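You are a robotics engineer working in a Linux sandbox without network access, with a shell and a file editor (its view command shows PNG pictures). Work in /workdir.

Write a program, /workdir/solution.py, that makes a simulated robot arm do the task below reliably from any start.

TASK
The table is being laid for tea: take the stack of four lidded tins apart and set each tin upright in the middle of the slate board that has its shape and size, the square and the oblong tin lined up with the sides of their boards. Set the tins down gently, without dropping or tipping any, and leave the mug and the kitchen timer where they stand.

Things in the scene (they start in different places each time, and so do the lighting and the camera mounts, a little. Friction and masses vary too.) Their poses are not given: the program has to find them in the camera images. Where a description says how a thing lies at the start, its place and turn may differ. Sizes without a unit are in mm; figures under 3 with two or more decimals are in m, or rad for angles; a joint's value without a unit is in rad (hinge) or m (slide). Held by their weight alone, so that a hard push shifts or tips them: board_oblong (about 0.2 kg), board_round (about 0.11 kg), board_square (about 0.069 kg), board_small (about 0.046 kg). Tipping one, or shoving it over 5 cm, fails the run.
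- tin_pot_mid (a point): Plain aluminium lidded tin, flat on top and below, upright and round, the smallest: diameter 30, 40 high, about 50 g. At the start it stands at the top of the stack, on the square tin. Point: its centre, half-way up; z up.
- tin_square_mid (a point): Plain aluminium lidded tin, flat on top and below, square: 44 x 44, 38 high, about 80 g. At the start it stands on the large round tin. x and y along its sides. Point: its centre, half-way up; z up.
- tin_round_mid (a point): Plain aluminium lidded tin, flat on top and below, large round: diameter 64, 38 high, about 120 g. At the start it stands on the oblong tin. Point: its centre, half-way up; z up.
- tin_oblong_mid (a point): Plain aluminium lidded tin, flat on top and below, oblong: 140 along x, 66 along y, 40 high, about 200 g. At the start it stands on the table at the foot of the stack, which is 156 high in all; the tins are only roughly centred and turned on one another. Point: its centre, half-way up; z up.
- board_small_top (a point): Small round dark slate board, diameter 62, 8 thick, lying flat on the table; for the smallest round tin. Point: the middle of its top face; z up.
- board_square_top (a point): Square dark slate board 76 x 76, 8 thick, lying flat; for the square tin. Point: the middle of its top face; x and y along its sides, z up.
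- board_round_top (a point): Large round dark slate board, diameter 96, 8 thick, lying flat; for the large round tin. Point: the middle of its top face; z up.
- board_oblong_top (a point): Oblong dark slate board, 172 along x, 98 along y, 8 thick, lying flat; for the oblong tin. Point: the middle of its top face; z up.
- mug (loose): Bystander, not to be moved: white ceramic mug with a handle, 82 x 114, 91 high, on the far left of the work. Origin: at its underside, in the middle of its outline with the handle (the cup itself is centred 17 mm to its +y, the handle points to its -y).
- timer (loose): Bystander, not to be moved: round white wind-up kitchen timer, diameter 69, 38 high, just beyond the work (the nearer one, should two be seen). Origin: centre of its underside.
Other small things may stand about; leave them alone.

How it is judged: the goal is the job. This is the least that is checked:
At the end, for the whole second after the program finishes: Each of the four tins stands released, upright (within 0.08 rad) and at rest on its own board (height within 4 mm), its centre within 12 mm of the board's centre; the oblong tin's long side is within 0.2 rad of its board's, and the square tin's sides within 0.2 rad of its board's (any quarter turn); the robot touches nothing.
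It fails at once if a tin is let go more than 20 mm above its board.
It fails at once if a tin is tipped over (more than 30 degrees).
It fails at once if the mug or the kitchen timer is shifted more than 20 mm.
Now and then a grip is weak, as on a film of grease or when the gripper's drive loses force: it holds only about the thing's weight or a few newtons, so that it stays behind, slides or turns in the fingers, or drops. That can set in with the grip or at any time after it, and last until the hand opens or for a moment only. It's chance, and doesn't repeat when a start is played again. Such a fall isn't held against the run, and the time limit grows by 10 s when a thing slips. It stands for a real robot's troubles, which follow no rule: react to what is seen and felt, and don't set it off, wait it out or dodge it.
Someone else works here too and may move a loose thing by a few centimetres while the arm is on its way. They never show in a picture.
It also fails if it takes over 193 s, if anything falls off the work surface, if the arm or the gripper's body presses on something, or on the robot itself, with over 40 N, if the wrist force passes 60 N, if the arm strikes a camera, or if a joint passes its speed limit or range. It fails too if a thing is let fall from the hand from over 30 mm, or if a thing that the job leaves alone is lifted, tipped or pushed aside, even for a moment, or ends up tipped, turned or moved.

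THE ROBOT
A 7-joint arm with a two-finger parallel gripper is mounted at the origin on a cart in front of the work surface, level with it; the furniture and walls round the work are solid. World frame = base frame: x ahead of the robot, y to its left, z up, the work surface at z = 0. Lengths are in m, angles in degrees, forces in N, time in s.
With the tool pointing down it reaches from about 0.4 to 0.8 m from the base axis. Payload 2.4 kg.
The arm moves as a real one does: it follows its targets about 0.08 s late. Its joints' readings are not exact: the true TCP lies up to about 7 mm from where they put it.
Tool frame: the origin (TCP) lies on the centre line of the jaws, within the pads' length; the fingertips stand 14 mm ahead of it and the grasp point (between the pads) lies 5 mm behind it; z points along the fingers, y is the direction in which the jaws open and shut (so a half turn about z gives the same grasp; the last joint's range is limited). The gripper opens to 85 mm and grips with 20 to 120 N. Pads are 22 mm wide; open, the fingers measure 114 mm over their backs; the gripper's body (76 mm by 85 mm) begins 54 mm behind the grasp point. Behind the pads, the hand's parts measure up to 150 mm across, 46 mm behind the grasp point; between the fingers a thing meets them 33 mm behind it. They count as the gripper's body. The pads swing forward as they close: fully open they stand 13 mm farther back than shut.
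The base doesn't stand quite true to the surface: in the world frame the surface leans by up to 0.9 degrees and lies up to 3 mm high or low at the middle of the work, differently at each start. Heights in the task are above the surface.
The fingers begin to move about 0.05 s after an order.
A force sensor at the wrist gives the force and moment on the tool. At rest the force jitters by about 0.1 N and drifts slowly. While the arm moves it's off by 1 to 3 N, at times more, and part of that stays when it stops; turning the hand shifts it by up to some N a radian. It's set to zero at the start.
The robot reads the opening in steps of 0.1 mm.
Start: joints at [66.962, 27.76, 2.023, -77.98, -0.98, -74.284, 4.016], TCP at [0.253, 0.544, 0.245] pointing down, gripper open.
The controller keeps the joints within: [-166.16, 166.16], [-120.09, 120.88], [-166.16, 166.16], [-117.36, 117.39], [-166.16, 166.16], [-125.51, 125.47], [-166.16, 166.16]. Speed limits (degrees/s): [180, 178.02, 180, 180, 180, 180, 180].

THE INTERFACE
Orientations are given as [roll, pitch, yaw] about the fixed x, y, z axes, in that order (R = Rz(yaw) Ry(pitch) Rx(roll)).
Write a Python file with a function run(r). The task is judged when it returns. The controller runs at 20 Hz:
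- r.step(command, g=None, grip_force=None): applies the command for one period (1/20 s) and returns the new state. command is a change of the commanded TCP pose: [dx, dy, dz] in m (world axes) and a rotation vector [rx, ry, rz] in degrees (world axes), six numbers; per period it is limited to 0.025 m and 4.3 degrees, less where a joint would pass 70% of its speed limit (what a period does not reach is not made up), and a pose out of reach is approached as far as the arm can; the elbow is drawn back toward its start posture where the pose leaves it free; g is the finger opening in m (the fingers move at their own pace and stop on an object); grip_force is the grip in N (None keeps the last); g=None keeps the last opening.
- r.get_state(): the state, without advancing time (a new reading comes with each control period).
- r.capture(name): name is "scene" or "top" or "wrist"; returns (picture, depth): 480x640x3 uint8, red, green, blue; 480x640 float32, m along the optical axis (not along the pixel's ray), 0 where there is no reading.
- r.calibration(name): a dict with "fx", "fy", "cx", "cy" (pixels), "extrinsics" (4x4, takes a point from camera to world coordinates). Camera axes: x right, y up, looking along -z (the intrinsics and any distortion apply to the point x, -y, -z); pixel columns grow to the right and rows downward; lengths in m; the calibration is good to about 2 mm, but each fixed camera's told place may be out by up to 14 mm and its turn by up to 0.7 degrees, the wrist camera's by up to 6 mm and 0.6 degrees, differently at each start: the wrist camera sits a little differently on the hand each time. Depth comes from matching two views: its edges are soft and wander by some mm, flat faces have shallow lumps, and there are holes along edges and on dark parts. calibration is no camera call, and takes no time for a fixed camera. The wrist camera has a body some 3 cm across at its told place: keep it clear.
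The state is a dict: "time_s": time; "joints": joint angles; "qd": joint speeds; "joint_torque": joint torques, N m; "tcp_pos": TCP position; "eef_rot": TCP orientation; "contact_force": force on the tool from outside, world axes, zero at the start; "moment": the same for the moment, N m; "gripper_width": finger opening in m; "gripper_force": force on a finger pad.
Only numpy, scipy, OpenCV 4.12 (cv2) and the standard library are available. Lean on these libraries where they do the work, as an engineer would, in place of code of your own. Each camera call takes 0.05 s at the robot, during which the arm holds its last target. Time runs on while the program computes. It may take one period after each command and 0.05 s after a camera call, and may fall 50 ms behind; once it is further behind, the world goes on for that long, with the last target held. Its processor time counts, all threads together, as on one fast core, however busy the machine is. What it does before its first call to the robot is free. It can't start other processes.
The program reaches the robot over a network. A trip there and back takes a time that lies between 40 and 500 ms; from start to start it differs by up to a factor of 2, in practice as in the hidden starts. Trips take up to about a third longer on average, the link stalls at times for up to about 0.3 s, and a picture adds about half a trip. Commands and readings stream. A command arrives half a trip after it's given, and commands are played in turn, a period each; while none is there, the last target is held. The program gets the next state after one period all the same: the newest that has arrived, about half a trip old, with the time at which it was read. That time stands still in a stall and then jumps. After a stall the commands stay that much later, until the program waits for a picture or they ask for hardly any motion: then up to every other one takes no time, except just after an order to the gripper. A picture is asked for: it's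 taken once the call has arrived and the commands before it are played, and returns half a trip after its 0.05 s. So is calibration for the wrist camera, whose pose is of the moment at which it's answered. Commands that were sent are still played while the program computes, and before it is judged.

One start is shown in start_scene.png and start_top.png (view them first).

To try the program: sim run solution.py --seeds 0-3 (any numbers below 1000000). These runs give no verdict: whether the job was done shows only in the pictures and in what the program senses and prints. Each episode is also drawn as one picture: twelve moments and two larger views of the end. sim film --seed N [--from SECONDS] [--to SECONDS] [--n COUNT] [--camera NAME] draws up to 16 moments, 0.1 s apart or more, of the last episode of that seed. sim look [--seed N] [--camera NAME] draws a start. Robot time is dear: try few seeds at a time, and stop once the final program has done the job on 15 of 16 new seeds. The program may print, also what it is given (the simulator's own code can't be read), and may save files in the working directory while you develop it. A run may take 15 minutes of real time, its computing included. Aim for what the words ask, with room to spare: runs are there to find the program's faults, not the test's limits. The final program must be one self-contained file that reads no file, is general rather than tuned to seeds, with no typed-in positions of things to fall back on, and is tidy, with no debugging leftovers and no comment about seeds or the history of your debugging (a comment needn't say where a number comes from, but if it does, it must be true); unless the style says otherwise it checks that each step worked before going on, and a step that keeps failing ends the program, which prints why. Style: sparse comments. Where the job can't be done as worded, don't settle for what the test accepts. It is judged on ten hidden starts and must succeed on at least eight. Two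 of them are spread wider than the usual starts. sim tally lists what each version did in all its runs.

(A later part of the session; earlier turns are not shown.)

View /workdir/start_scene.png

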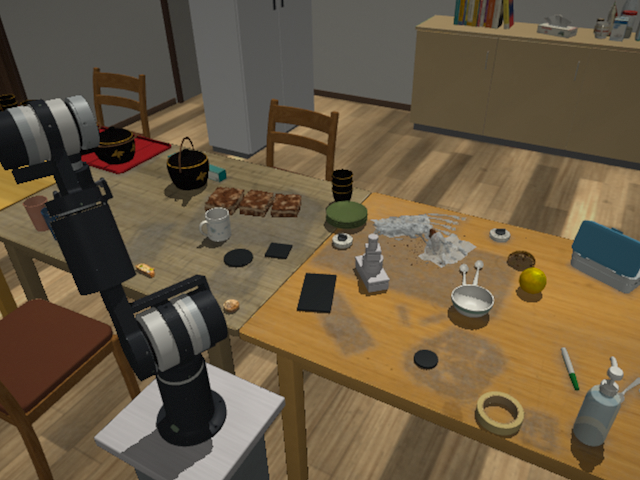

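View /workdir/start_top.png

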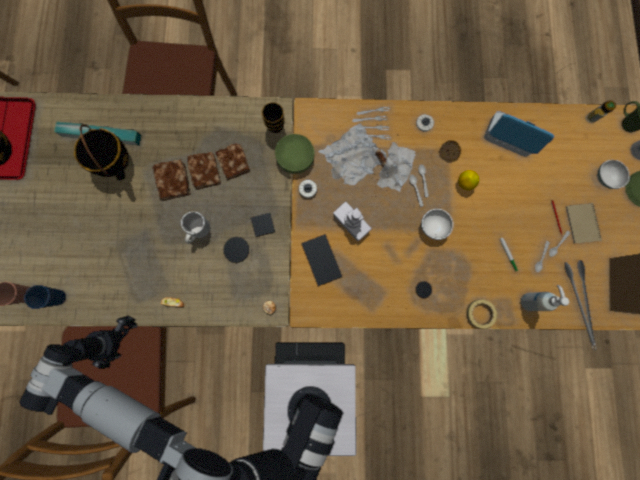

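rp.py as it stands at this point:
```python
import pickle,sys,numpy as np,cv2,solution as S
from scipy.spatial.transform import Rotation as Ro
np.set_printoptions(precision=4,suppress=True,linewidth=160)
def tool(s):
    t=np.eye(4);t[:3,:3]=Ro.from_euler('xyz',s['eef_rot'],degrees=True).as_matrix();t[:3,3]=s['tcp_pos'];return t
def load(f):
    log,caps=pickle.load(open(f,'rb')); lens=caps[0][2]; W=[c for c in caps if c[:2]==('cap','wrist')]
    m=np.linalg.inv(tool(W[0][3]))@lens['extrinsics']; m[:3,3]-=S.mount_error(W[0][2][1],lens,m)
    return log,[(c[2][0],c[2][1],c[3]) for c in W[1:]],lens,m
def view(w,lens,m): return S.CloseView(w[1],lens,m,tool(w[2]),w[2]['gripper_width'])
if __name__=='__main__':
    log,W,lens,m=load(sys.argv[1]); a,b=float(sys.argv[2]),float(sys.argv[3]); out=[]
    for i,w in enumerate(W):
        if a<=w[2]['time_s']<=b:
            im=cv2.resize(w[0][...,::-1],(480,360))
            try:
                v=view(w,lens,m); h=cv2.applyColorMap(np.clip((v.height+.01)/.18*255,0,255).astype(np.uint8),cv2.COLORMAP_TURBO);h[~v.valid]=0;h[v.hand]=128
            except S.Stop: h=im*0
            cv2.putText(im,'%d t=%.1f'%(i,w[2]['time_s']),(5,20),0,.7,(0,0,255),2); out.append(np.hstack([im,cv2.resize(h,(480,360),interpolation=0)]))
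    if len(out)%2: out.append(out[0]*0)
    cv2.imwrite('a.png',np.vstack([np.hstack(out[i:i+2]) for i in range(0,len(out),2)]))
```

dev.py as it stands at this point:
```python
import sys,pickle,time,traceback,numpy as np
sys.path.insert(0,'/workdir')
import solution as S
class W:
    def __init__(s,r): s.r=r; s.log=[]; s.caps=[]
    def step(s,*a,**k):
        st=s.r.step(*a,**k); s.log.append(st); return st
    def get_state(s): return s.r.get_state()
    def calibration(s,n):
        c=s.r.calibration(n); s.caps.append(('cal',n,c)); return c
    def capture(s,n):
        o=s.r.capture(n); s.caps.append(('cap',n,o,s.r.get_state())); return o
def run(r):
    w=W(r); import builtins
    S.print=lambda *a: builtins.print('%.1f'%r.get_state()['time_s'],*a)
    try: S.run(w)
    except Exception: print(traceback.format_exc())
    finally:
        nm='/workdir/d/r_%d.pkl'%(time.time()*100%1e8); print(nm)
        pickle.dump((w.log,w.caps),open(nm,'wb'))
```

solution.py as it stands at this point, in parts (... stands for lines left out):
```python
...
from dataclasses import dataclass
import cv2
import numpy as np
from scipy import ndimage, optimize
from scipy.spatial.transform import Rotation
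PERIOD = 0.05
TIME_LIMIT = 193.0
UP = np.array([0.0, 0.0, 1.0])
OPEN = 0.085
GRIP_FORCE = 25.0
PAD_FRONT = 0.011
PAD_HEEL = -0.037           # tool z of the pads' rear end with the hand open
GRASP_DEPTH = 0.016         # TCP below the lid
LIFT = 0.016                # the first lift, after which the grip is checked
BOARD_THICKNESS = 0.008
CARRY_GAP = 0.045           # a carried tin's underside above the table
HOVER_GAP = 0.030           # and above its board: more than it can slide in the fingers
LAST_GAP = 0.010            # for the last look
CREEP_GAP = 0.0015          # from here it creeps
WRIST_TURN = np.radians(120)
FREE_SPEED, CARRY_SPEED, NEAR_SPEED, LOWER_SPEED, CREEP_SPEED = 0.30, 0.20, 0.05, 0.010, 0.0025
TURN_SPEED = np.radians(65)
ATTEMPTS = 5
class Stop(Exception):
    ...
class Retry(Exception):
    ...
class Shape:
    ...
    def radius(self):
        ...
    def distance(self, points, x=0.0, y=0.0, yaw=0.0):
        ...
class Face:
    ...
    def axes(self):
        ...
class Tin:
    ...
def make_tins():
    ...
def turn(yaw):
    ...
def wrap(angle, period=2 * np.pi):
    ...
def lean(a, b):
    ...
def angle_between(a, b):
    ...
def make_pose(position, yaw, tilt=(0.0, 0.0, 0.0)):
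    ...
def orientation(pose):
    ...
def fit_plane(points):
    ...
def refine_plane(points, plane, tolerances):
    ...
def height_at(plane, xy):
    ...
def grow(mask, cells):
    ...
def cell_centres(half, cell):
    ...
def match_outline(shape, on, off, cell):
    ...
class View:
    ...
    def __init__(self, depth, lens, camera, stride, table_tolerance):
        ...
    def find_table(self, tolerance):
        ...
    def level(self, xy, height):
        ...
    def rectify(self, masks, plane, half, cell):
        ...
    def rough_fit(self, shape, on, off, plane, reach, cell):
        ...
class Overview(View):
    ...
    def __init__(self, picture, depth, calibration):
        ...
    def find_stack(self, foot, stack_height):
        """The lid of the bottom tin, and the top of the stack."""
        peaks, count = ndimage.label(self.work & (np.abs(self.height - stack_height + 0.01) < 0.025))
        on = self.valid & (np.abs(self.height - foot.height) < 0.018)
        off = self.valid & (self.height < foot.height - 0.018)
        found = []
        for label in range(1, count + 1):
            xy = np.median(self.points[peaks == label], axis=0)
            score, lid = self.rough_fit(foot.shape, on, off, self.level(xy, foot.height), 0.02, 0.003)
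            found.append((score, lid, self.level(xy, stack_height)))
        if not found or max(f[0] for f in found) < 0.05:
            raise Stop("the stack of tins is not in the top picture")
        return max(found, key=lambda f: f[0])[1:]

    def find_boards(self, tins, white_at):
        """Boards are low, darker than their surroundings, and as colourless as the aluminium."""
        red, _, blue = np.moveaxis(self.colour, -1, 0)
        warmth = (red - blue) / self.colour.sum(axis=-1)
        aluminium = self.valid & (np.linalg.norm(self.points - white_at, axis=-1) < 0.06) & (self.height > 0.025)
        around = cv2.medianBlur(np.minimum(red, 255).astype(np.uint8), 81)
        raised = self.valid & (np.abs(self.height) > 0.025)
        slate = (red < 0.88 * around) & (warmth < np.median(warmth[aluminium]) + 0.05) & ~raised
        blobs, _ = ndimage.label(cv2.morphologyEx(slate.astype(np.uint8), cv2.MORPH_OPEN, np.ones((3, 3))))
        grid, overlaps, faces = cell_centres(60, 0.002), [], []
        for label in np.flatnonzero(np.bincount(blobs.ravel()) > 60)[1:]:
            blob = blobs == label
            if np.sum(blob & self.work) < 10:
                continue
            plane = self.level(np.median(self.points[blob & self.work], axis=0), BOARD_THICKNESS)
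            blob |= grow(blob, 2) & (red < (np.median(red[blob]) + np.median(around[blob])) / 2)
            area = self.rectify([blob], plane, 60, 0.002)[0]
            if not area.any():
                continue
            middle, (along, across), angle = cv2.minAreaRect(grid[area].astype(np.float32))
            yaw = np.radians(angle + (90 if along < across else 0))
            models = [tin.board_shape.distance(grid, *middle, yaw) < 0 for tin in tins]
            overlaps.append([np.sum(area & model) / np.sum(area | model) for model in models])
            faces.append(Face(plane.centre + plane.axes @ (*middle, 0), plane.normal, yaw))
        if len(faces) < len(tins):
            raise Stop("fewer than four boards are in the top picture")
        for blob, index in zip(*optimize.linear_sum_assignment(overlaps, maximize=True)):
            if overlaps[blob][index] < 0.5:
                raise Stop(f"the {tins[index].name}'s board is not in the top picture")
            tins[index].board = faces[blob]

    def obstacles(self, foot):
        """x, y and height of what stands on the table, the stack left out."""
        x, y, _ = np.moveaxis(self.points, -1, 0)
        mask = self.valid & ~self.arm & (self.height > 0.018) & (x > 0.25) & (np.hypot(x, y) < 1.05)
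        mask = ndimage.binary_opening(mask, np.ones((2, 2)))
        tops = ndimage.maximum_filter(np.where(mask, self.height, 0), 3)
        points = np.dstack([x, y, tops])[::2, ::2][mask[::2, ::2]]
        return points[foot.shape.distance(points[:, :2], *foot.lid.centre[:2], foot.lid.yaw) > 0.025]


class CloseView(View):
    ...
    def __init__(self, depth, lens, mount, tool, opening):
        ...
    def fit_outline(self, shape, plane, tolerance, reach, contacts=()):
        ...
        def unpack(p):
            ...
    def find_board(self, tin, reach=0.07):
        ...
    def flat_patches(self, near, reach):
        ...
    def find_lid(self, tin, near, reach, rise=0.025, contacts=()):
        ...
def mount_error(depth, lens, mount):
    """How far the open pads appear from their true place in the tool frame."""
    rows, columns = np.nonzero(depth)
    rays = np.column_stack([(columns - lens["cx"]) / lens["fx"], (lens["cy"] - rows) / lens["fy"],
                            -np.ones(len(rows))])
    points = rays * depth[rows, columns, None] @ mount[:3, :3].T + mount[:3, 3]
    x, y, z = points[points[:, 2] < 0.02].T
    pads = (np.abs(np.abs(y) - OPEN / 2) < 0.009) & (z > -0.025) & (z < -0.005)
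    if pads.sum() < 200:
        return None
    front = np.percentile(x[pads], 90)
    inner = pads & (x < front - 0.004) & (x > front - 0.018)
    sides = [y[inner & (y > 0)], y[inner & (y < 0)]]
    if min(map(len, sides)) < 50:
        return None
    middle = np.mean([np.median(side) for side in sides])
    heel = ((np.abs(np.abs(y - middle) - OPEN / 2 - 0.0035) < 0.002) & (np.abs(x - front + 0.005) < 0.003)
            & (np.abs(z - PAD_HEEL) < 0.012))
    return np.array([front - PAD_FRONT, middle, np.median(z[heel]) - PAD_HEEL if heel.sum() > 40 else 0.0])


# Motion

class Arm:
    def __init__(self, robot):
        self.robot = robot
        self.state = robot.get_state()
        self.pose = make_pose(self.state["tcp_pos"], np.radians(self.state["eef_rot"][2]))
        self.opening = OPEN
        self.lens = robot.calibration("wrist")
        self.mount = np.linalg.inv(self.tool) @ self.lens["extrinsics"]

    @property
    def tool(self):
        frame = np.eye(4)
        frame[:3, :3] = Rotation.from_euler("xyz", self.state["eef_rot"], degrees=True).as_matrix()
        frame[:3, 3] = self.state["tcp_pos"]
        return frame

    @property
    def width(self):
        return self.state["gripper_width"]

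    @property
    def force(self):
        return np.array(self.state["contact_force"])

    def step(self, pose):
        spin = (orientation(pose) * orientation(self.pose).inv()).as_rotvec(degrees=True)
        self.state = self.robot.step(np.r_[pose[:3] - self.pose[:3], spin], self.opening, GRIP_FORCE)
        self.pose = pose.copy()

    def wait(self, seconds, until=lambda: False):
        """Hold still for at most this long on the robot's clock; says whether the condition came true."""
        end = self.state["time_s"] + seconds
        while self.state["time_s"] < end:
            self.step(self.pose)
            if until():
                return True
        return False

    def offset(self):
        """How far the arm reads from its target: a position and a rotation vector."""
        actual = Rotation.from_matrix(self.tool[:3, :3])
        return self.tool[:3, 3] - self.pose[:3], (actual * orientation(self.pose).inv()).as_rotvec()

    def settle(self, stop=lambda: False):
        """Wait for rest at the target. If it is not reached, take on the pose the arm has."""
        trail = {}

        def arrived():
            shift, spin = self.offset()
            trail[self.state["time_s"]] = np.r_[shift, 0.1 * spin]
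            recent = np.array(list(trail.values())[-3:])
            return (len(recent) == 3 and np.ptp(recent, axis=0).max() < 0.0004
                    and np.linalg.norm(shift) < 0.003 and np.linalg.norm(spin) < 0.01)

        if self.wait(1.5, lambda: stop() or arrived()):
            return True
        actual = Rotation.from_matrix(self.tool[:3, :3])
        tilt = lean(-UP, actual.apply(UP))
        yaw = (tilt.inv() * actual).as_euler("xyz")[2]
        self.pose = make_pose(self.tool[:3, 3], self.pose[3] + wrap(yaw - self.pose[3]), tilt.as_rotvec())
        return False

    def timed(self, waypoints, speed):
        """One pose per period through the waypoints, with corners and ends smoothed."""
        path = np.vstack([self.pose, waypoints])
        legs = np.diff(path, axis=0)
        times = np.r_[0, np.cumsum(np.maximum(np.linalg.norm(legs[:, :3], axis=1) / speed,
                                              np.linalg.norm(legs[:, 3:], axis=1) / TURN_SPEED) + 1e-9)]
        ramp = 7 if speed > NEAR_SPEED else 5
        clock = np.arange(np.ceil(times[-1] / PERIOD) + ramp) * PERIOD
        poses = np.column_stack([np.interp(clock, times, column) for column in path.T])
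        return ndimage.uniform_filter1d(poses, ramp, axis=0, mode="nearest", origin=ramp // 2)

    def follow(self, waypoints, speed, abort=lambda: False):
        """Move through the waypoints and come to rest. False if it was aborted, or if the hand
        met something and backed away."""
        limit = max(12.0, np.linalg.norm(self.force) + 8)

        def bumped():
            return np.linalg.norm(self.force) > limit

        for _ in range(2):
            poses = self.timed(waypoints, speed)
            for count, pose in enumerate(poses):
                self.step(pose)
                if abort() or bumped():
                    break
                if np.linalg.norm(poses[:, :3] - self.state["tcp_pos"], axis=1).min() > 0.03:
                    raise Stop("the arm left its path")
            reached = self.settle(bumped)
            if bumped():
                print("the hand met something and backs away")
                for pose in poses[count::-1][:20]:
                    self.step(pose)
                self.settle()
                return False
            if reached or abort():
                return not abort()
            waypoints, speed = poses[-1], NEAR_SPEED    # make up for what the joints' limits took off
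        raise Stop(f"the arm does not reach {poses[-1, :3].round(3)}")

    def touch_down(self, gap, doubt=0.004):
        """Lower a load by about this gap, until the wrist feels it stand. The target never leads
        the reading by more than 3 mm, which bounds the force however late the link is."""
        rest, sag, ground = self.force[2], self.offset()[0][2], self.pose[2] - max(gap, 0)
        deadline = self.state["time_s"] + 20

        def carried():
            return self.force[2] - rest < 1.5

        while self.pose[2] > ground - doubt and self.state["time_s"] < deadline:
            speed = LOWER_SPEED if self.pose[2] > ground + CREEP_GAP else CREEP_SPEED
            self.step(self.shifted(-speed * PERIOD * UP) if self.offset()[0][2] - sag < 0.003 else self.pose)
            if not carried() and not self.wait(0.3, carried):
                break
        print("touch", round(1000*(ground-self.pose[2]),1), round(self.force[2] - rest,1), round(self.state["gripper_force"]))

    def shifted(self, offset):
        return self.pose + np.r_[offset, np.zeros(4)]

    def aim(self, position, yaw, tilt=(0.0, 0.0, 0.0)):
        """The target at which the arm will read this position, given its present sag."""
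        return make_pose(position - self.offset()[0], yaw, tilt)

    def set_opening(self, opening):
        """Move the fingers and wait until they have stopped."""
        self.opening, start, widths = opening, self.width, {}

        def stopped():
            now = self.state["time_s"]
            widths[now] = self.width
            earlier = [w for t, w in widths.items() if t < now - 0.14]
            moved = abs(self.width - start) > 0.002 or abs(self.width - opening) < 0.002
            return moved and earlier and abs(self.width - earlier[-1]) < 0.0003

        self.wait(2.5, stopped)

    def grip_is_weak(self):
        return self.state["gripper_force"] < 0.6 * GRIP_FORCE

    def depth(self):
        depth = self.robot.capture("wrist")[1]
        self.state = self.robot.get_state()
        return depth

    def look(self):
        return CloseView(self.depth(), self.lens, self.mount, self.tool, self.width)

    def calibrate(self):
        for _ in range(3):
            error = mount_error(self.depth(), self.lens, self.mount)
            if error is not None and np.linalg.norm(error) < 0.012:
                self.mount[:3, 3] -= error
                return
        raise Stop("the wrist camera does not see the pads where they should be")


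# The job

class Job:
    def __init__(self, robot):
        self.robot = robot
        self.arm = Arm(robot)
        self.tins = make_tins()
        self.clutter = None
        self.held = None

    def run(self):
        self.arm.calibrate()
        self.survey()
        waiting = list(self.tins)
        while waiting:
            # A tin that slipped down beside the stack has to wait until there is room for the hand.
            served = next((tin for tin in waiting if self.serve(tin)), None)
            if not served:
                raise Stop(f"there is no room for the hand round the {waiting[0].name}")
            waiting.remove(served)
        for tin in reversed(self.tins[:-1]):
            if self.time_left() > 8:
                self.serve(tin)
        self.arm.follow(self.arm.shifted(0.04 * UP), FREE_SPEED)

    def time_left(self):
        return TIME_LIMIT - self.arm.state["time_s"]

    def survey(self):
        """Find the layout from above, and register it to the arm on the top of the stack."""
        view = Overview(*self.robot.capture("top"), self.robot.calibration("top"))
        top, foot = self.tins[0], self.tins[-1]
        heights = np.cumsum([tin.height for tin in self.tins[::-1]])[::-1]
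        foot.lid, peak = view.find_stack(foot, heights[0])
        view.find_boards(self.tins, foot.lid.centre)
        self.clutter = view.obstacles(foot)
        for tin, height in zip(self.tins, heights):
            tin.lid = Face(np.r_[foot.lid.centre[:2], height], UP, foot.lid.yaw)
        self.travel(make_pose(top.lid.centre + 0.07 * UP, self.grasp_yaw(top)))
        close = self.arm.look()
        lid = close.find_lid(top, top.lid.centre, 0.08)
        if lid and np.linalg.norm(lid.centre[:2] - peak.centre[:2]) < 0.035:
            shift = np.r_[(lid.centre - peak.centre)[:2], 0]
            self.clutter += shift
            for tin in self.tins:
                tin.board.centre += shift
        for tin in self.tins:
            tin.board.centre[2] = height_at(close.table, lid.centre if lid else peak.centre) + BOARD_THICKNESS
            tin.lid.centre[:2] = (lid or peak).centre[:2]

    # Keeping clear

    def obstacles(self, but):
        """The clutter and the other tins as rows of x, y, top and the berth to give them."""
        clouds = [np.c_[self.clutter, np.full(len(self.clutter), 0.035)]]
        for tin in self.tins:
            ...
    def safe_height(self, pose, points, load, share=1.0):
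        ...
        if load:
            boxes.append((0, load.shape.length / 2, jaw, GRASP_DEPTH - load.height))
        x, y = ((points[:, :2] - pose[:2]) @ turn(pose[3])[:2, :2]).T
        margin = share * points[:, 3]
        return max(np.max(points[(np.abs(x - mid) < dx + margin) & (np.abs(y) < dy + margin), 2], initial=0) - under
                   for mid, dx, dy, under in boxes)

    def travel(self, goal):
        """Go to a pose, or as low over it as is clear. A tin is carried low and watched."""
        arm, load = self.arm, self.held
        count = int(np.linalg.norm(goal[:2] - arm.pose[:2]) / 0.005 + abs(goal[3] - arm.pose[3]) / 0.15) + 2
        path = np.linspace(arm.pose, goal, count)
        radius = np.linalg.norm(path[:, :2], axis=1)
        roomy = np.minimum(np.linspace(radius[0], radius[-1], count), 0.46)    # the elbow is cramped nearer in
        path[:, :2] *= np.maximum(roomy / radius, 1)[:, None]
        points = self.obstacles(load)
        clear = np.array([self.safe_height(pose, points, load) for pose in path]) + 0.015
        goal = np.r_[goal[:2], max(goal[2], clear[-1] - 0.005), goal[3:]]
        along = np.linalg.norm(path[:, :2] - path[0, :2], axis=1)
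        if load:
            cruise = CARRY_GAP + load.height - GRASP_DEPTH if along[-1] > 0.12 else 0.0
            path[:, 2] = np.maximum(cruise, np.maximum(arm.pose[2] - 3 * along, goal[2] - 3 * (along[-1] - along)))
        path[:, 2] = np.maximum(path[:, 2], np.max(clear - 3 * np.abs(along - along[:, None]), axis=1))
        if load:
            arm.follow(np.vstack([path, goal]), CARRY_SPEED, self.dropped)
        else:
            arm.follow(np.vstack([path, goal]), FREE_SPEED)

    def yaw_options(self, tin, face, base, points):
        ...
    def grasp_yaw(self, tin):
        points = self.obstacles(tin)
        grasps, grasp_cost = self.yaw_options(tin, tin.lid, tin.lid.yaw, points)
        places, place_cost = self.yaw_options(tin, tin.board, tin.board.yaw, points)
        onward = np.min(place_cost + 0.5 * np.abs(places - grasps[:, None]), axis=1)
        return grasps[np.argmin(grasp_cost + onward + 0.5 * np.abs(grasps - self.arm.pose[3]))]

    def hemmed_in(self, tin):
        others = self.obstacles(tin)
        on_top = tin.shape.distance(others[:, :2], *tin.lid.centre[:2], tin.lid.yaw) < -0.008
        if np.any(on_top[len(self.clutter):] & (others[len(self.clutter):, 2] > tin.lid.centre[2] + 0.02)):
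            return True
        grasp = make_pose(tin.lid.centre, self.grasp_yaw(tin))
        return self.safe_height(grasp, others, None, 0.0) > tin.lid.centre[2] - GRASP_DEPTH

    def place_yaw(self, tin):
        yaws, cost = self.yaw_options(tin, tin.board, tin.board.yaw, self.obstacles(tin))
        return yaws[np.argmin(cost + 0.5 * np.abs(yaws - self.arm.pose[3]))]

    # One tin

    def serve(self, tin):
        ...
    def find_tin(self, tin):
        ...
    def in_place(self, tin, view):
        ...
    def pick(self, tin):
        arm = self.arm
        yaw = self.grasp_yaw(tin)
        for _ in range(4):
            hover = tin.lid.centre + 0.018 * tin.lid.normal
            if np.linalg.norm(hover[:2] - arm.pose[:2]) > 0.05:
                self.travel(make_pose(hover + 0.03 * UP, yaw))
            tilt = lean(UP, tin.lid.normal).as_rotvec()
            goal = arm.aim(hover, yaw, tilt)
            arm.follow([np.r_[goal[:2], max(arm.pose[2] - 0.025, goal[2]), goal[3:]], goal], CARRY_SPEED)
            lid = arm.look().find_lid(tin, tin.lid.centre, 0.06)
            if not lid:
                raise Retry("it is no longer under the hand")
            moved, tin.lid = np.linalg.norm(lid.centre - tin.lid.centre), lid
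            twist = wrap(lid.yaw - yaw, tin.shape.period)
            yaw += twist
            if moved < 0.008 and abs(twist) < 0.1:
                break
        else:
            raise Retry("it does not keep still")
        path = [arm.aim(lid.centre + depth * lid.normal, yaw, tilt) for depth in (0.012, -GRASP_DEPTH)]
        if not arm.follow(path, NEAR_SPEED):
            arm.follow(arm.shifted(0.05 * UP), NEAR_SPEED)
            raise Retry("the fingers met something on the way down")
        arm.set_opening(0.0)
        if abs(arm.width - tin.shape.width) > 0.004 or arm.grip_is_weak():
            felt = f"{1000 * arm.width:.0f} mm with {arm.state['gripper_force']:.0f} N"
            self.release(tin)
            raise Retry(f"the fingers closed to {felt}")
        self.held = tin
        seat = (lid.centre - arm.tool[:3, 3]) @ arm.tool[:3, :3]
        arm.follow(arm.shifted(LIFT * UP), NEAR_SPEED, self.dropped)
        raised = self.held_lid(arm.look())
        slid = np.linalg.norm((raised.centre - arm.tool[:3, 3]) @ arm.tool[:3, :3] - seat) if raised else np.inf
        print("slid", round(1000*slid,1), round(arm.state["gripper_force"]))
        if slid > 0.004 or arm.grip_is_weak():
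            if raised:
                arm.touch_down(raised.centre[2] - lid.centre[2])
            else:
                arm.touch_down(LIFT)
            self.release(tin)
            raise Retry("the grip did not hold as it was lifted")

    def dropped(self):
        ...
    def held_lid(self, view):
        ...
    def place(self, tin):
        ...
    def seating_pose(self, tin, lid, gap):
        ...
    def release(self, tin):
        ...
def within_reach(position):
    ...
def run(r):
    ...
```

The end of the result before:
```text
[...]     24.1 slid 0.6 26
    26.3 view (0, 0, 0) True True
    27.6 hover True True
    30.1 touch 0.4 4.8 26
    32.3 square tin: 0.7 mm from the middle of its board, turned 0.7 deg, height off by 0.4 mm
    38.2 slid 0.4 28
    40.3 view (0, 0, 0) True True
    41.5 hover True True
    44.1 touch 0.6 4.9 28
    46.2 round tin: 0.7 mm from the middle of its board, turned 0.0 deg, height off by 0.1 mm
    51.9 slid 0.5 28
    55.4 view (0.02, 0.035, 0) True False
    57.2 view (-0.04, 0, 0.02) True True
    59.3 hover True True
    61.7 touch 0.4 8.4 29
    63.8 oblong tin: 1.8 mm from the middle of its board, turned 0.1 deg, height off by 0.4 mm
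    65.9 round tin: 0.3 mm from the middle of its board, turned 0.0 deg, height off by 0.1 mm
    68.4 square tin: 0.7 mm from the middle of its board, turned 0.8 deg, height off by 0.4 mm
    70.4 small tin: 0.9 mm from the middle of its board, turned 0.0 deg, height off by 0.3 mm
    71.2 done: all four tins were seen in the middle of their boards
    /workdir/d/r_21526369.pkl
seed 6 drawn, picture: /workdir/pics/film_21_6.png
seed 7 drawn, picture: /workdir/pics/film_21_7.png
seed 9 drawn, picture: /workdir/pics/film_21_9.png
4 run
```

```bash
cd /workdir; rm d/r_21526369.pkl; sed -i "s/s.caps.append(('cap',n,o,s.r.get_state()))/s.caps.append(('cap',n,o if n=='top' else (o[0][::2,::2].copy(),o[1]),s.r.get_state())); s.caps=s.caps[:4]+s.caps[4:][-38:]/" dev.py
cat > t6.py <<'E'
from rp import *
log,caps=pickle.load(open(sys.argv[1],'rb'))
(im,d)=[c for c in caps if c[:2]==('cap','top')][0][2]; c=[c for c in caps if c[:2]==('cal','top')][0][2]
v=S.Overview(im,d,c); T=S.make_tins(); T[-1].lid,pk=v.find_stack(T[-1],.156); print(T[-1].lid,v.table)
red,_,blue=np.moveaxis(v.colour,-1,0); w=(red-blue)/v.colour.sum(-1)
al=v.valid&(np.linalg.norm(v.points-T[-1].lid.centre,axis=-1)<.06)&(v.height>.025); print(np.percentile(w[al],[10,50,90]))
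rel=red/cv2.medianBlur(red.astype(np.uint8),81)
cm=lambda a:cv2.applyColorMap(np.clip(a*255,0,255).astype(np.uint8),cv2.COLORMAP_TURBO)
o=[x[120:340,130:520] for x in (im[...,::-1],cm((w+.1)/.3),cm(rel),cm((v.height+.03)/.1))]
cv2.imwrite('a.png',cv2.resize(np.vstack([np.hstack(o[:2]),np.hstack(o[2:])]),None,fx=2,fy=2,interpolation=0))
try: v.find_boards(T,T[-1].lid.centre); print([t.board.centre for t in T])
except S.Stop as e: print(e)
E
python3 t6.py d/r_21517606.pkl
```

View /workdir/a.png

```text
Face(centre=array([ 0.427 , -0.3464,  0.0453]), normal=array([0.0069, 0.0031, 1.    ]), yaw=np.float64(0.7853981633974483)) Face(centre=array([0.6892, 0.0067, 0.0024]), normal=array([0.0069, 0.0031, 1.    ]), yaw=0.0)
[-0.0416 -0.0335 -0.0113]
fewer than four boards are in the top picture
```

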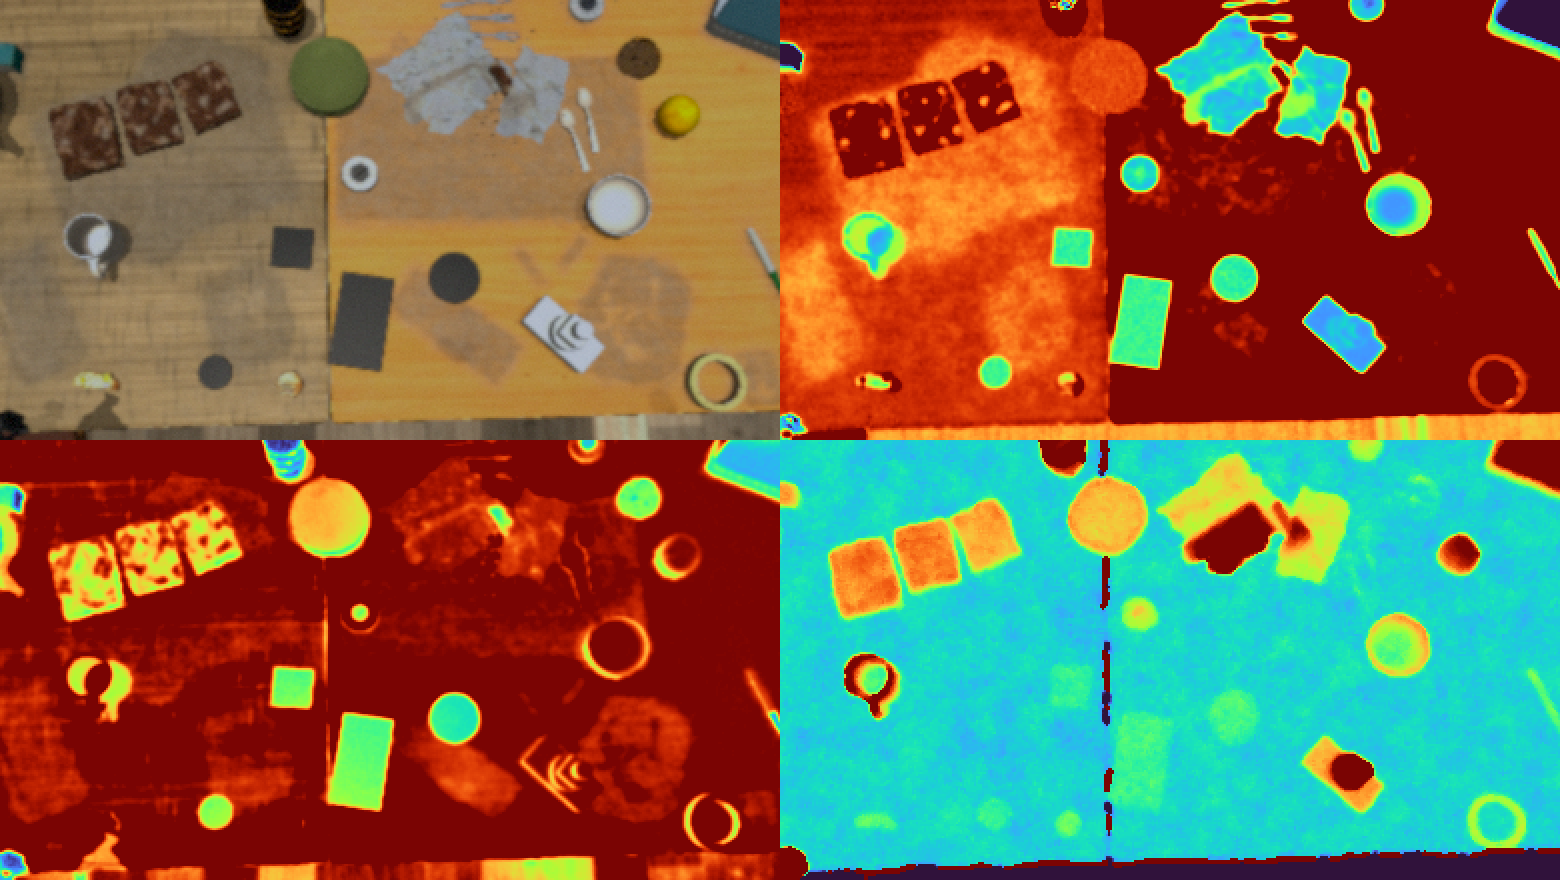

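```bash
cd /workdir; python3 - <<'E'
s=open('solution.py').read()
a=s.index("    def find_boards"); b=s.index("    def obstacles(self, foot)")
s=s[:a]+'''    def slate_patches(self):
        """Low patches that are darker than the table round them and nearly colourless. The light's
        tint is not known, so several limits on colour are tried. Yields each one's plane and mask."""
        red, _, blue = np.moveaxis(self.colour, -1, 0)
        warmth = (red - blue) / self.colour.sum(axis=-1)
        around = cv2.medianBlur(np.minimum(red, 255).astype(np.uint8), 81)
        raised = self.valid & (np.abs(self.height) > 0.025)
        dark = (red < 0.88 * around) & ~raised
        for limit in np.arange(0.0, 0.13, 0.03):
            blobs, _ = ndimage.label(ndimage.binary_opening(dark & (warmth < limit), np.ones((3, 3))))
            for label in np.flatnonzero(np.bincount(blobs.ravel()) > 60)[1:]:
                blob = blobs == label
                if np.sum(blob & self.work) > 10 and np.mean(raised[grow(blob, 5) & ~blob]) < 0.3:
                    plane = self.level(np.median(self.points[blob & self.work], axis=0), BOARD_THICKNESS)
                    yield plane, blob | (grow(blob, 2) & (red < np.median(red[blob] + around[blob]) / 2))

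    def find_boards(self, tins):
        """Give each tin the patch that overlaps best with the shape of its board."""
        grid, candidates = cell_centres(60, 0.002), []
        for plane, blob in self.slate_patches():
            area = self.rectify([blob], plane, 60, 0.002)[0]
            if area.any():
                middle, (along, across), angle = cv2.minAreaRect(grid[area].astype(np.float32))
                yaw = np.radians(angle + (90 if along < across else 0))
                for tin in tins:
                    model = tin.board_shape.distance(grid, *middle, yaw) < 0
                    candidates.append((np.sum(area & model) / np.sum(area | model), tin,
                                       Face(plane.centre + plane.axes @ (*middle, 0), plane.normal, yaw)))
        for overlap, tin, face in sorted(candidates, key=lambda c: -c[0]):
            taken = any(t.board and np.linalg.norm(t.board.centre - face.centre) < 0.05 for t in tins)
            if overlap > 0.6 and not tin.board and not taken:
                tin.board = face
        for tin in tins:
            if not tin.board:
                raise Stop(f"the {tin.name}'s board is not in the top picture")

'''+s[b:]
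s=s.replace("view.find_boards(self.tins, foot.lid.centre)","view.find_boards(self.tins)")
open('solution.py','w').write(s)
E
cat > probe3.py <<'E'
import pickle,time
def run(r):
    pickle.dump((r.capture('top'),r.calibration('top')),open('/workdir/d/t_%d.pkl'%(time.time()*1e4%1e10),'wb'))
E
sim run probe3.py --seeds 100-123 | grep -c ran
cat > t7.py <<'E'
from rp import *
import glob,time
D=[pickle.load(open(f,'rb')) for f in sorted(glob.glob('d/t_*'))]
caps=pickle.load(open('d/r_21517606.pkl','rb'))[1]; D.append(([c for c in caps if c[:2]==('cap','top')][0][2],[c for c in caps if c[:2]==('cal','top')][0][2]))
def tr(f,e,a):
    if f.f_code.co_name not in('find_boards','find_stack'): return None
    def loc(f,e,a):
        if e=='return':
            L=f.f_locals
            if 'found' in L: print('stack',np.round([x[0] for x in L['found']],2),end=' ')
            else:
                C=L['candidates']; print([round(float(c[0]),2) for t in L['tins'] for c in C if c[2] is t.board],'other',max([0]+[round(c[0],2) for c in C if all(np.linalg.norm(c[2].centre-t.board.centre)>.05 for t in L['tins'])]),end=' ')
        return loc
    return loc
out=[]
for (im,d),c in D:
    t0=time.process_time();v=S.Overview(im,d,c); T=S.make_tins(); sys.settrace(tr); T[-1].lid,pk=v.find_stack(T[-1],.156); v.find_boards(T); sys.settrace(None)
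    ob=v.obstacles(T[-1]); print(round(time.process_time()-t0,2),ob[:,2].max().round(3),'r',np.round([np.hypot(*t.board.centre[:2]) for t in T]+[np.hypot(*pk.centre[:2])],2))
    I=im[...,::-1].copy(); pr=lambda p:(lambda q:(int(q[0]/q[2]),int(q[1]/q[2])))(v.lens@v.axes.T@(p-v.origin))
    for p in ob: I[pr(p)[::-1]]=(255,0,255)
    for i,t in enumerate(T): cv2.putText(I,'sQRO'[i],tuple(np.add(pr(t.board.centre),(-5,5))),0,.5,(0,255,0),1)
    cv2.circle(I,pr(pk.centre),3,(0,0,255),-1); out.append(I[130:340,140:500])
cv2.imwrite('a.png',np.vstack([np.hstack(out[i:i+5]) for i in range(0,25,5)]))
E
OMP_NUM_THREADS=1 python3 t7.py
```

View /workdir/a.png

```text
24
stack [-0.6   0.54 -0.21 -0.29 -0.07 -0.07] [0.94, 0.95, 0.97, 0.96] other 0.54 0.41 0.207 r [0.56 0.58 0.71 0.69 0.55]
stack [ 0.51 -0.41 -0.16 -0.34 -0.08] [0.95, 0.97, 0.96, 0.96] other 0.68 0.38 0.207 r [0.49 0.7  0.71 0.55 0.59]
stack [ 0.55 -0.42 -0.34 -0.12 -0.08 -0.06] [0.92, 0.95, 0.96, 0.95] other 0 0.39 0.205 r [0.59 0.44 0.69 0.44 0.53]
stack [ 0.54 -0.33 -0.12] [0.92, 0.92, 0.97, 0.96] other 0 0.21 0.205 r [0.45 0.68 0.56 0.5  0.68]
stack [ 0.56  0.55 -0.65 -0.21 -0.32 -0.09 -0.09 -0.09] [0.95, 0.94, 0.97, 0.96] other 0.56 0.47 0.209 r [0.65 0.65 0.66 0.61 0.57]
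stack [ 0.58  0.59 -0.72 -0.27 -0.25 -0.06 -0.06] [0.93, 0.94, 0.95, 0.97] other 0.55 0.43 0.202 r [0.67 0.57 0.49 0.68 0.69]
stack [ 0.49 -0.63 -0.14 -0.28 -0.13] [0.91, 0.94, 0.96, 0.95] other 0.56 0.35 0.203 r [0.71 0.51 0.63 0.67 0.64]
stack [-0.42  0.51] [0.97, 0.96, 0.92, 0.95] other 0 0.26 0.203 r [0.55 0.44 0.56 0.6  0.46]
stack [ 0.49  0.48 -0.33 -0.07 -0.07 -0.05] [0.91, 0.94, 0.94, 0.95] other 0.36 0.41 0.205 r [0.46 0.61 0.69 0.6  0.47]
stack [ 0.49 -0.32] [0.88, 0.94, 0.96, 0.95] other 0.66 0.26 0.204 r [0.55 0.57 0.61 0.53 0.56]
stack [ 0.51 -0.37 -0.12] [0.91, 0.95, 0.93, 0.97] other 0.74 0.32 0.206 r [0.67 0.47 0.6  0.48 0.46]
stack [ 0.58 -0.37 -0.05 -0.05 -0.06 -0.04 -0.07 -0.06] [0.93, 0.94, 0.96, 0.97] other 0.54 0.48 0.203 r [0.54 0.55 0.56 0.55 0.68]
stack [ 0.53  0.52 -0.57 -0.35 -0.23 -0.16 -0.42 -0.12] [0.95, 0.94, 0.98, 0.94] other 0.61 0.48 0.204 r [0.64 0.72 0.63 0.48 0.52]
stack [ 0.5  -0.35 -0.11] [0.95, 0.95, 0.96, 0.97] other 0.64 0.3 0.208 r [0.53 0.72 0.71 0.61 0.52]
stack [ 0.5  -0.72 -0.34 -0.09 -0.08 -0.07 -0.09 -0.09] [0.96, 0.95, 0.97, 0.96] other 0.57 0.51 0.202 r [0.61 0.65 0.54 0.41 0.58]
stack [ 0.48 -0.22 -0.33 -0.13] [0.9, 0.95, 0.96, 0.93] other 0 0.34 0.205 r [0.59 0.61 0.61 0.52 0.5 ]
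stack [ 0.49 -0.15 -0.27 -0.02] [0.96, 0.96, 0.97, 0.97] other 0.63 0.36 0.206 r [0.49 0.69 0.57 0.72 0.57]
stack [ 0.53 -0.25 -0.04 -0.05] [0.95, 0.95, 0.96, 0.96] other 0.51 0.3 0.203 r [0.66 0.64 0.47 0.54 0.62]
stack [ 0.58 -0.32 -0.2  -0.29 -0.03] [0.94, 0.95, 0.97, 0.96] other 0.56 0.39 0.204 r [0.57 0.56 0.65 0.68 0.49]
stack [ 0.61 -0.26] [0.84, 0.95, 0.96, 0.97] other 0 0.26 0.206 r [0.55 0.51 0.62 0.5  0.7 ]
stack [ 0.6  -0.43 -0.36 -0.11] [0.93, 0.93, 0.95, 0.97] other 0.57 0.35 0.205 r [0.64 0.65 0.5  0.61 0.63]
stack [ 0.6  -0.36] [0.93, 0.95, 0.93, 0.94] other 0.59 0.24 0.202 r [0.47 0.45 0.62 0.65 0.64]
stack [ 0.52 -0.11 -0.25 -0.02] [0.94, 0.95, 0.96, 0.97] other 0.62 0.29 0.206 r [0.68 0.56 0.67 0.55 0.47]
stack [ 0.59 -0.82 -0.37 -0.15 -0.3 ] [0.93, 0.96, 0.95, 0.96] other 0.68 0.41 0.203 r [0.69 0.59 0.48 0.58 0.7 ]
stack [ 0.57 -0.25 -0.07 -0.07] [0.95, 0.94, 0.96, 0.95] other 0 0.33 0.204 r [0.47 0.62 0.56 0.46 0.55]
```

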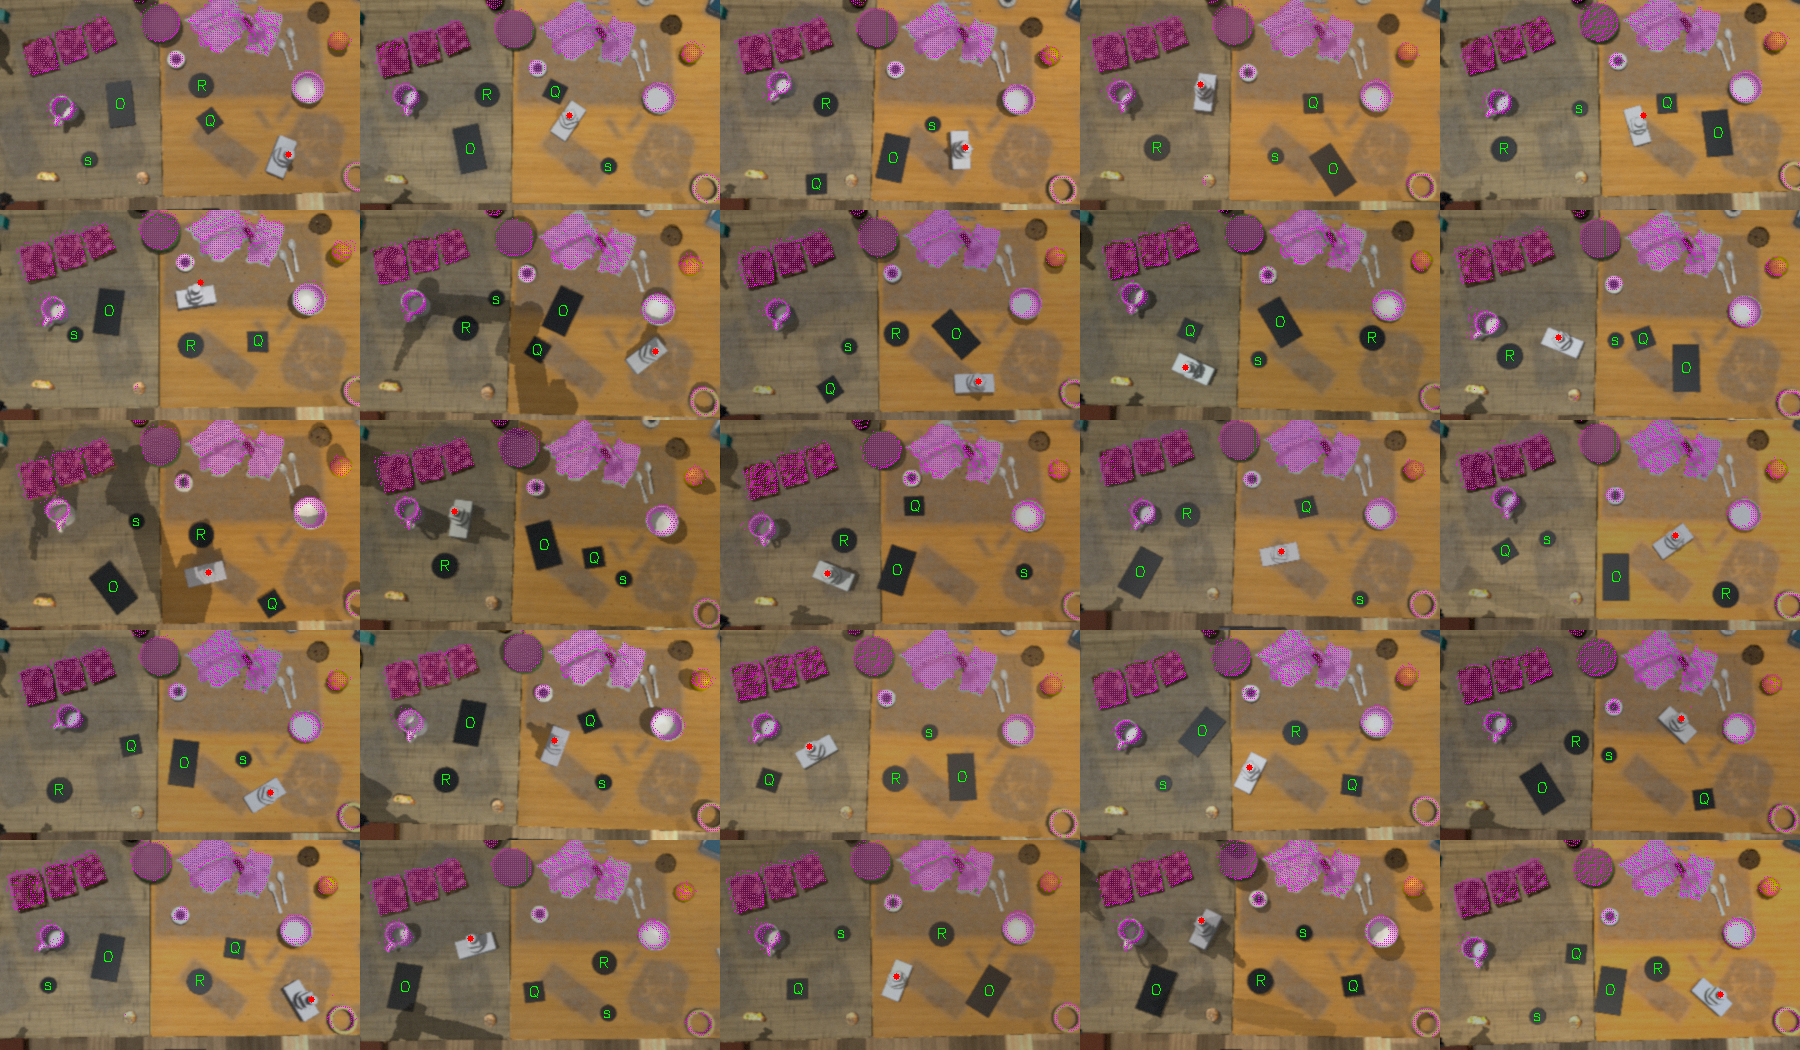

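```bash
cd /workdir; python3 - <<'E'
s=open('solution.py').read()
def R(a,b):
    global s
    assert a in s,a
    s=s.replace(a,b)
a=s.index("        peaks, count = ndimage.label"); b=s.index("    def slate_patches")
s=s[:a]+'''        high = self.work & (np.abs(self.height - stack_height + 0.01) < 0.025)
        peaks, count = ndimage.label(grow(high, 4))
        on = self.valid & (np.abs(self.height - foot.height) < 0.018)
        off = self.valid & (self.height < foot.height - 0.018)
        found = []
        for label in range(1, count + 1):
            xy = np.median(self.points[high & (peaks == label)], axis=0)
            score, lid = self.rough_fit(foot.shape, on, off, self.level(xy, foot.height), 0.03, 0.003)
            found.append((score, lid, self.level(xy, stack_height)))
        if not found or max(f[0] for f in found) < 0.1:
            raise Stop("the stack of tins is not in the top picture")
        return max(found, key=lambda f: f[0])[1:]

'''+s[b:]
R("np.where(mask, self.height, 0), 3)","np.where(mask, self.height, 0), 3) + 0.01")
R("""        return points[foot.shape.distance(points[:, :2], *foot.lid.centre[:2], foot.lid.yaw) > 0.025]
""","""        xy = points[:, :2] - foot.lid.centre[:2]
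        return points[(foot.shape.distance(xy, yaw=foot.lid.yaw) > 0.02) & (np.linalg.norm(xy, axis=1) > 0.075)]
""")
a=s.index("        for tin in self.tins:\n            tin.board.centre[2]"); b=s.index("    # Keeping clear")
s=s[:a]+'''        for tin, height in zip(self.tins, heights):
            tin.lid.centre = close.level((lid or peak).centre, height).centre
            tin.board.centre[2] = tin.lid.centre[2] - height + BOARD_THICKNESS

'''+s[b:]
R('''    def travel(self, goal):
        """Go to a pose, or as low over it as is clear. A tin is carried low and watched."""''','''    def travel(self, goal, descend=False):
        """Go to a pose over whatever is in the way; unless told to descend, stay as high over it
        as is clear. A tin is carried low and watched."""''')
R("""        goal = np.r_[goal[:2], max(goal[2], clear[-1] - 0.005), goal[3:]]
""","""        if not descend:
            goal = np.r_[goal[:2], max(goal[2], clear[-1] - 0.005), goal[3:]]
""")
R("""        if load:
            cruise""","""        if load:
            clear[along > 0.12] += 0.015    # room for a tin that slides in the fingers
            cruise""")
a=s.index("    def hemmed_in"); b=s.index("    def place_yaw")
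s=s[:a]+'''    def hemmed_in(self, tin):
        """Whether another tin stands on this one, or where the hand would have to be."""
        others = self.obstacles(tin)[len(self.clutter):]
        over = tin.shape.distance(others[:, :2], *tin.lid.centre[:2], tin.lid.yaw) < -0.008
        grasp = make_pose(tin.lid.centre, self.grasp_yaw(tin))
        return (np.any(over & (others[:, 2] > tin.lid.centre[2] + 0.02))
                or self.safe_height(grasp, others, None, 0.0) > tin.lid.centre[2] - GRASP_DEPTH + 0.003)

'''+s[b:]
R("""            hover = tin.lid.centre + 0.018 * tin.lid.normal
            if np.linalg.norm(hover[:2] - arm.pose[:2]) > 0.05:
                self.travel(make_pose(hover + 0.03 * UP, yaw))
            tilt = lean(UP, tin.lid.normal).as_rotvec()
            goal = arm.aim(hover, yaw, tilt)
            arm.follow([np.r_[goal[:2], max(arm.pose[2] - 0.025, goal[2]), goal[3:]], goal], CARRY_SPEED)
""","""            tilt = lean(UP, tin.lid.normal).as_rotvec()
            self.travel(arm.aim(tin.lid.centre + 0.018 * tin.lid.normal, yaw, tilt), descend=True)
""")
R("""            if self.time_left() > 8:
                self.serve(tin)
""","""            if self.time_left() > 8 and not self.serve(tin):
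                raise Stop(f"the {tin.name} has shifted and there is no room to grasp it")
""")
open('solution.py','w').write(s)
E
OMP_NUM_THREADS=1 python3 t7.py | cut -c1-60 | head -8; python3 - <<'E'
import sys; sys.path.insert(0,'/workdir')
from rp import *
import glob
o=[]
for f in sorted(glob.glob('/workdir/d/t_*')):
    (im,d),c=pickle.load(open(f,'rb'));v=S.Overview(im,d,c); T=S.make_tins();T[-1].lid,pk=v.find_stack(T[-1],.156);ob=v.obstacles(T[-1])
    k=(ob[:,1]>.3)&(ob[:,1]<.6)&(ob[:,0]<.7)&(ob[:,0]>.45); o.append((ob[k,2].max().round(3),np.linalg.norm(pk.centre[:2]-T[-1].lid.centre[:2]).round(3)))
print(np.array(o).T)
E
cat > inj.py <<'E'
import sys; sys.path.insert(0,'/workdir')
import numpy as np, solution as S, dev
# test rig: part-way through the first carry of each tin, stand the tin on the table and return with the hand shut
done=set(); T0=S.Job.travel
def travel(self,goal,descend=False):
    t=self.held; a=self.arm
    if t and t.name not in done and t.name!='oblong tin':
        done.add(t.name); b=t.board.centre; foot=self.tins[-1]
        if t.name=='small tin':
            n=S.turn(foot.lid.yaw)[:,1]; n=n*np.sign(n@(b-foot.lid.centre)); p=foot.lid.centre+n*.056; lift=0; yaw=foot.lid.yaw+S.wrap(a.pose[3]-foot.lid.yaw,np.pi)*0+np.pi/2; yaw=a.pose[3]+S.wrap(yaw-a.pose[3],np.pi)
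            p=p+n*.016
        else:
            u=(a.pose[:3]-b)*(1,1,0); u/=np.linalg.norm(u); yaw=np.arctan2(u[1],u[0]); yaw=a.pose[3]+S.wrap(yaw-a.pose[3],np.pi)
            p=b+u*(t.board_shape.width/2+(.012 if t.name=='round tin' else .045))
        z=b[2]+t.height-S.GRASP_DEPTH+.012
        T0(self,S.make_pose(np.r_[p[:2],z+.02],yaw)); a.follow(S.make_pose(np.r_[p[:2],z],yaw),.05); a.touch_down(.03)
        a.set_opening(t.shape.width+.015); a.follow(a.shifted(.06*S.UP),.1); a.set_opening(0.); print('RIG left',t.name,p.round(3)); return
    T0(self,goal,descend)
S.Job.travel=travel
run=dev.run
E
sim run inj.py --seeds 8,10
```

```text
stack [-0.13  0.54] [0.94, 0.95, 0.97, 0.96] other 0.54 0.25
stack [ 0.51 -0.16 -0.08] [0.95, 0.97, 0.96, 0.96] other 0.6
stack [ 0.55 -0.16] [0.92, 0.95, 0.96, 0.95] other 0 0.25 0.
stack [ 0.54 -0.17] [0.92, 0.92, 0.97, 0.96] other 0 0.18 0.
stack [ 0.55 -0.15] [0.95, 0.94, 0.97, 0.96] other 0.56 0.26
stack [ 0.58 -0.09] [0.93, 0.94, 0.95, 0.97] other 0.55 0.25
stack [ 0.49 -0.14] [0.91, 0.94, 0.96, 0.95] other 0.56 0.25
stack [-0.25  0.51] [0.97, 0.96, 0.92, 0.95] other 0 0.26 0.
[[0.093 0.091 0.093 0.096 0.092 0.093 0.093 0.095 0.094 0.096 0.094 0.095 0.096 0.095 0.09  0.09  0.096 0.093 0.093 0.093 0.092 0.091 0.093 0.093]
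 [0.004 0.004 0.006 0.003 0.007 0.004 0.003 0.003 0.003 0.    0.007 0.003 0.003 0.    0.009 0.004 0.    0.007 0.007 0.    0.    0.    0.003 0.004]]
seed 8: ran (136.09 s, 1.66 s of it while the program computed)
  peaks (forces smoothed over 0.04 s; joint_speed as a share of its limit): {'wrist_N': 33.14, 'joint_speed': 0.48}; upsets: ['board_oblong was moved 16 mm at 28.7 s']
  printed:
    10.1 slid 0.3 27
    17.1 touch -7.5 29.0 29
    RIG left small tin [ 0.382 -0.293  0.04 ]
    22.6 small tin: it dropped from the fingers
    27.4 slid 0.5 27
    31.8 view (0, 0, 0) True True
    33.2 hover True True
    35.5 touch 0.2 7.5 27
    38.0 small tin: 0.9 mm from the middle of its board, turned 0.0 deg, height off by 0.5 mm
    45.8 slid 0.4 21
    52.5 touch -14.0 2.9 21
    RIG left square tin [0.581 0.066 0.008]
    58.0 square tin: it dropped from the fingers
    64.0 slid 16.7 3
    65.7 touch 4.1 0.9 3
    67.8 square tin: the grip did not hold as it was lifted
    72.4 slid 0.5 32
    74.1 view (0, 0, 0) True True
    75.6 hover True True
    78.0 touch 0.6 6.6 33
    80.5 square tin: 0.9 mm from the middle of its board, turned -0.6 deg, height off by 0.1 mm
    87.7 slid 0.2 28
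    93.4 touch -14.0 17.1 29
    RIG left round tin [ 0.512 -0.209  0.008]
    99.2 round tin: it dropped from the fingers
    99.5 round tin: 69.4 mm from the middle of its board, turned 0.0 deg, height off by -2.7 mm
    104.3 slid 0.5 28
    105.8 view (0, 0, 0) True True
    107.0 hover True True
    109.4 touch 0.6 8.5 29
    111.7 round tin: 0.9 mm from the middle of its board, turned 0.0 deg, height off by 0.5 mm
    118.5 slid 0.8 30
    121.9 view (0.02, 0.035, 0) True True
    123.8 hover True True
    125.6 touch -0.7 7.8 31
    127.8 oblong tin: 1.4 mm from the middle of its board, turned 0.3 deg, height off by 1.1 mm
    129.6 round tin: 0.9 mm from the middle of its board, turned 0.0 deg, height off by 0.5 mm
    131.6 square tin: 1.2 mm from the middle of its board, turned -0.6 deg, height off by 0.1 mm
    133.6 small tin: 0.9 mm from the middle of its board, turned 0.0 deg, height off by 0.4 mm
    134.6 done: all four tins were seen in the middle of their boards
    /workdir/d/r_21558877.pkl
seed 10: ran (129.38 s, 1.45 s of it while the program computed)
  peaks (forces smoothed over 0.04 s; joint_speed as a share of its limit): {'wrist_N': 43.81, 'joint_speed': 0.46}
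  printed:
    9.1 slid 0.5 27
    15.3 touch -6.5 23.5 29
    RIG left small tin [0.555 0.189 0.04 ]
    20.9 small tin: it dropped from the fingers
    26.3 slid 0.5 26
    28.7 view (0, 0, 0) True True
    30.2 hover True True
    32.6 touch 0.9 10.5 27
    35.5 small tin: 1.2 mm from the middle of its board, turned 0.0 deg, height off by 0.4 mm
    42.4 slid 0.4 26
    50.0 touch -7.5 35.9 30
    RIG left square tin [ 0.443 -0.17   0.008]
    55.7 square tin: it dropped from the fingers
    60.8 slid 0.2 26
    62.8 view (0, 0, 0) True True
    64.4 hover True True
    66.7 touch 0.3 11.2 27
    69.5 square tin: 1.3 mm from the middle of its board, turned -1.4 deg, height off by 0.4 mm
    77.5 slid 0.6 28
    82.6 touch -16.5 17.3 30
    RIG left round tin [0.514 0.065 0.008]
    88.4 round tin: it dropped from the fingers
    89.6 round tin: 72.3 mm from the middle of its board, turned 0.0 deg, height off by -3.2 mm
    94.8 slid 0.2 29
    96.3 view (0, 0, 0) True True
    97.7 hover True True
    100.2 touch 0.0 10.5 30
    102.5 round tin: 0.9 mm from the middle of its board, turned 0.0 deg, height off by 0.8 mm
    109.6 slid 0.3 31
    112.7 view (0.02, 0.035, 0) True True
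    115.2 hover True True
    117.5 touch 0.6 8.6 31
    119.9 oblong tin: 1.6 mm from the middle of its board, turned -0.1 deg, height off by 0.4 mm
    121.6 round tin: 1.0 mm from the middle of its board, turned 0.0 deg, height off by 0.7 mm
    123.9 square tin: 1.4 mm from the middle of its board, turned -0.3 deg, height off by 0.4 mm
    127.0 small tin: 1.1 mm from the middle of its board, turned 0.0 deg, height off by 0.4 mm
    127.9 done: all four tins were seen in the middle of their boards
    /workdir/d/r_21556216.pkl
seed 8 drawn, picture: /workdir/pics/film_47_8.png
seed 10 drawn, picture: /workdir/pics/film_47_10.png
2 run
```

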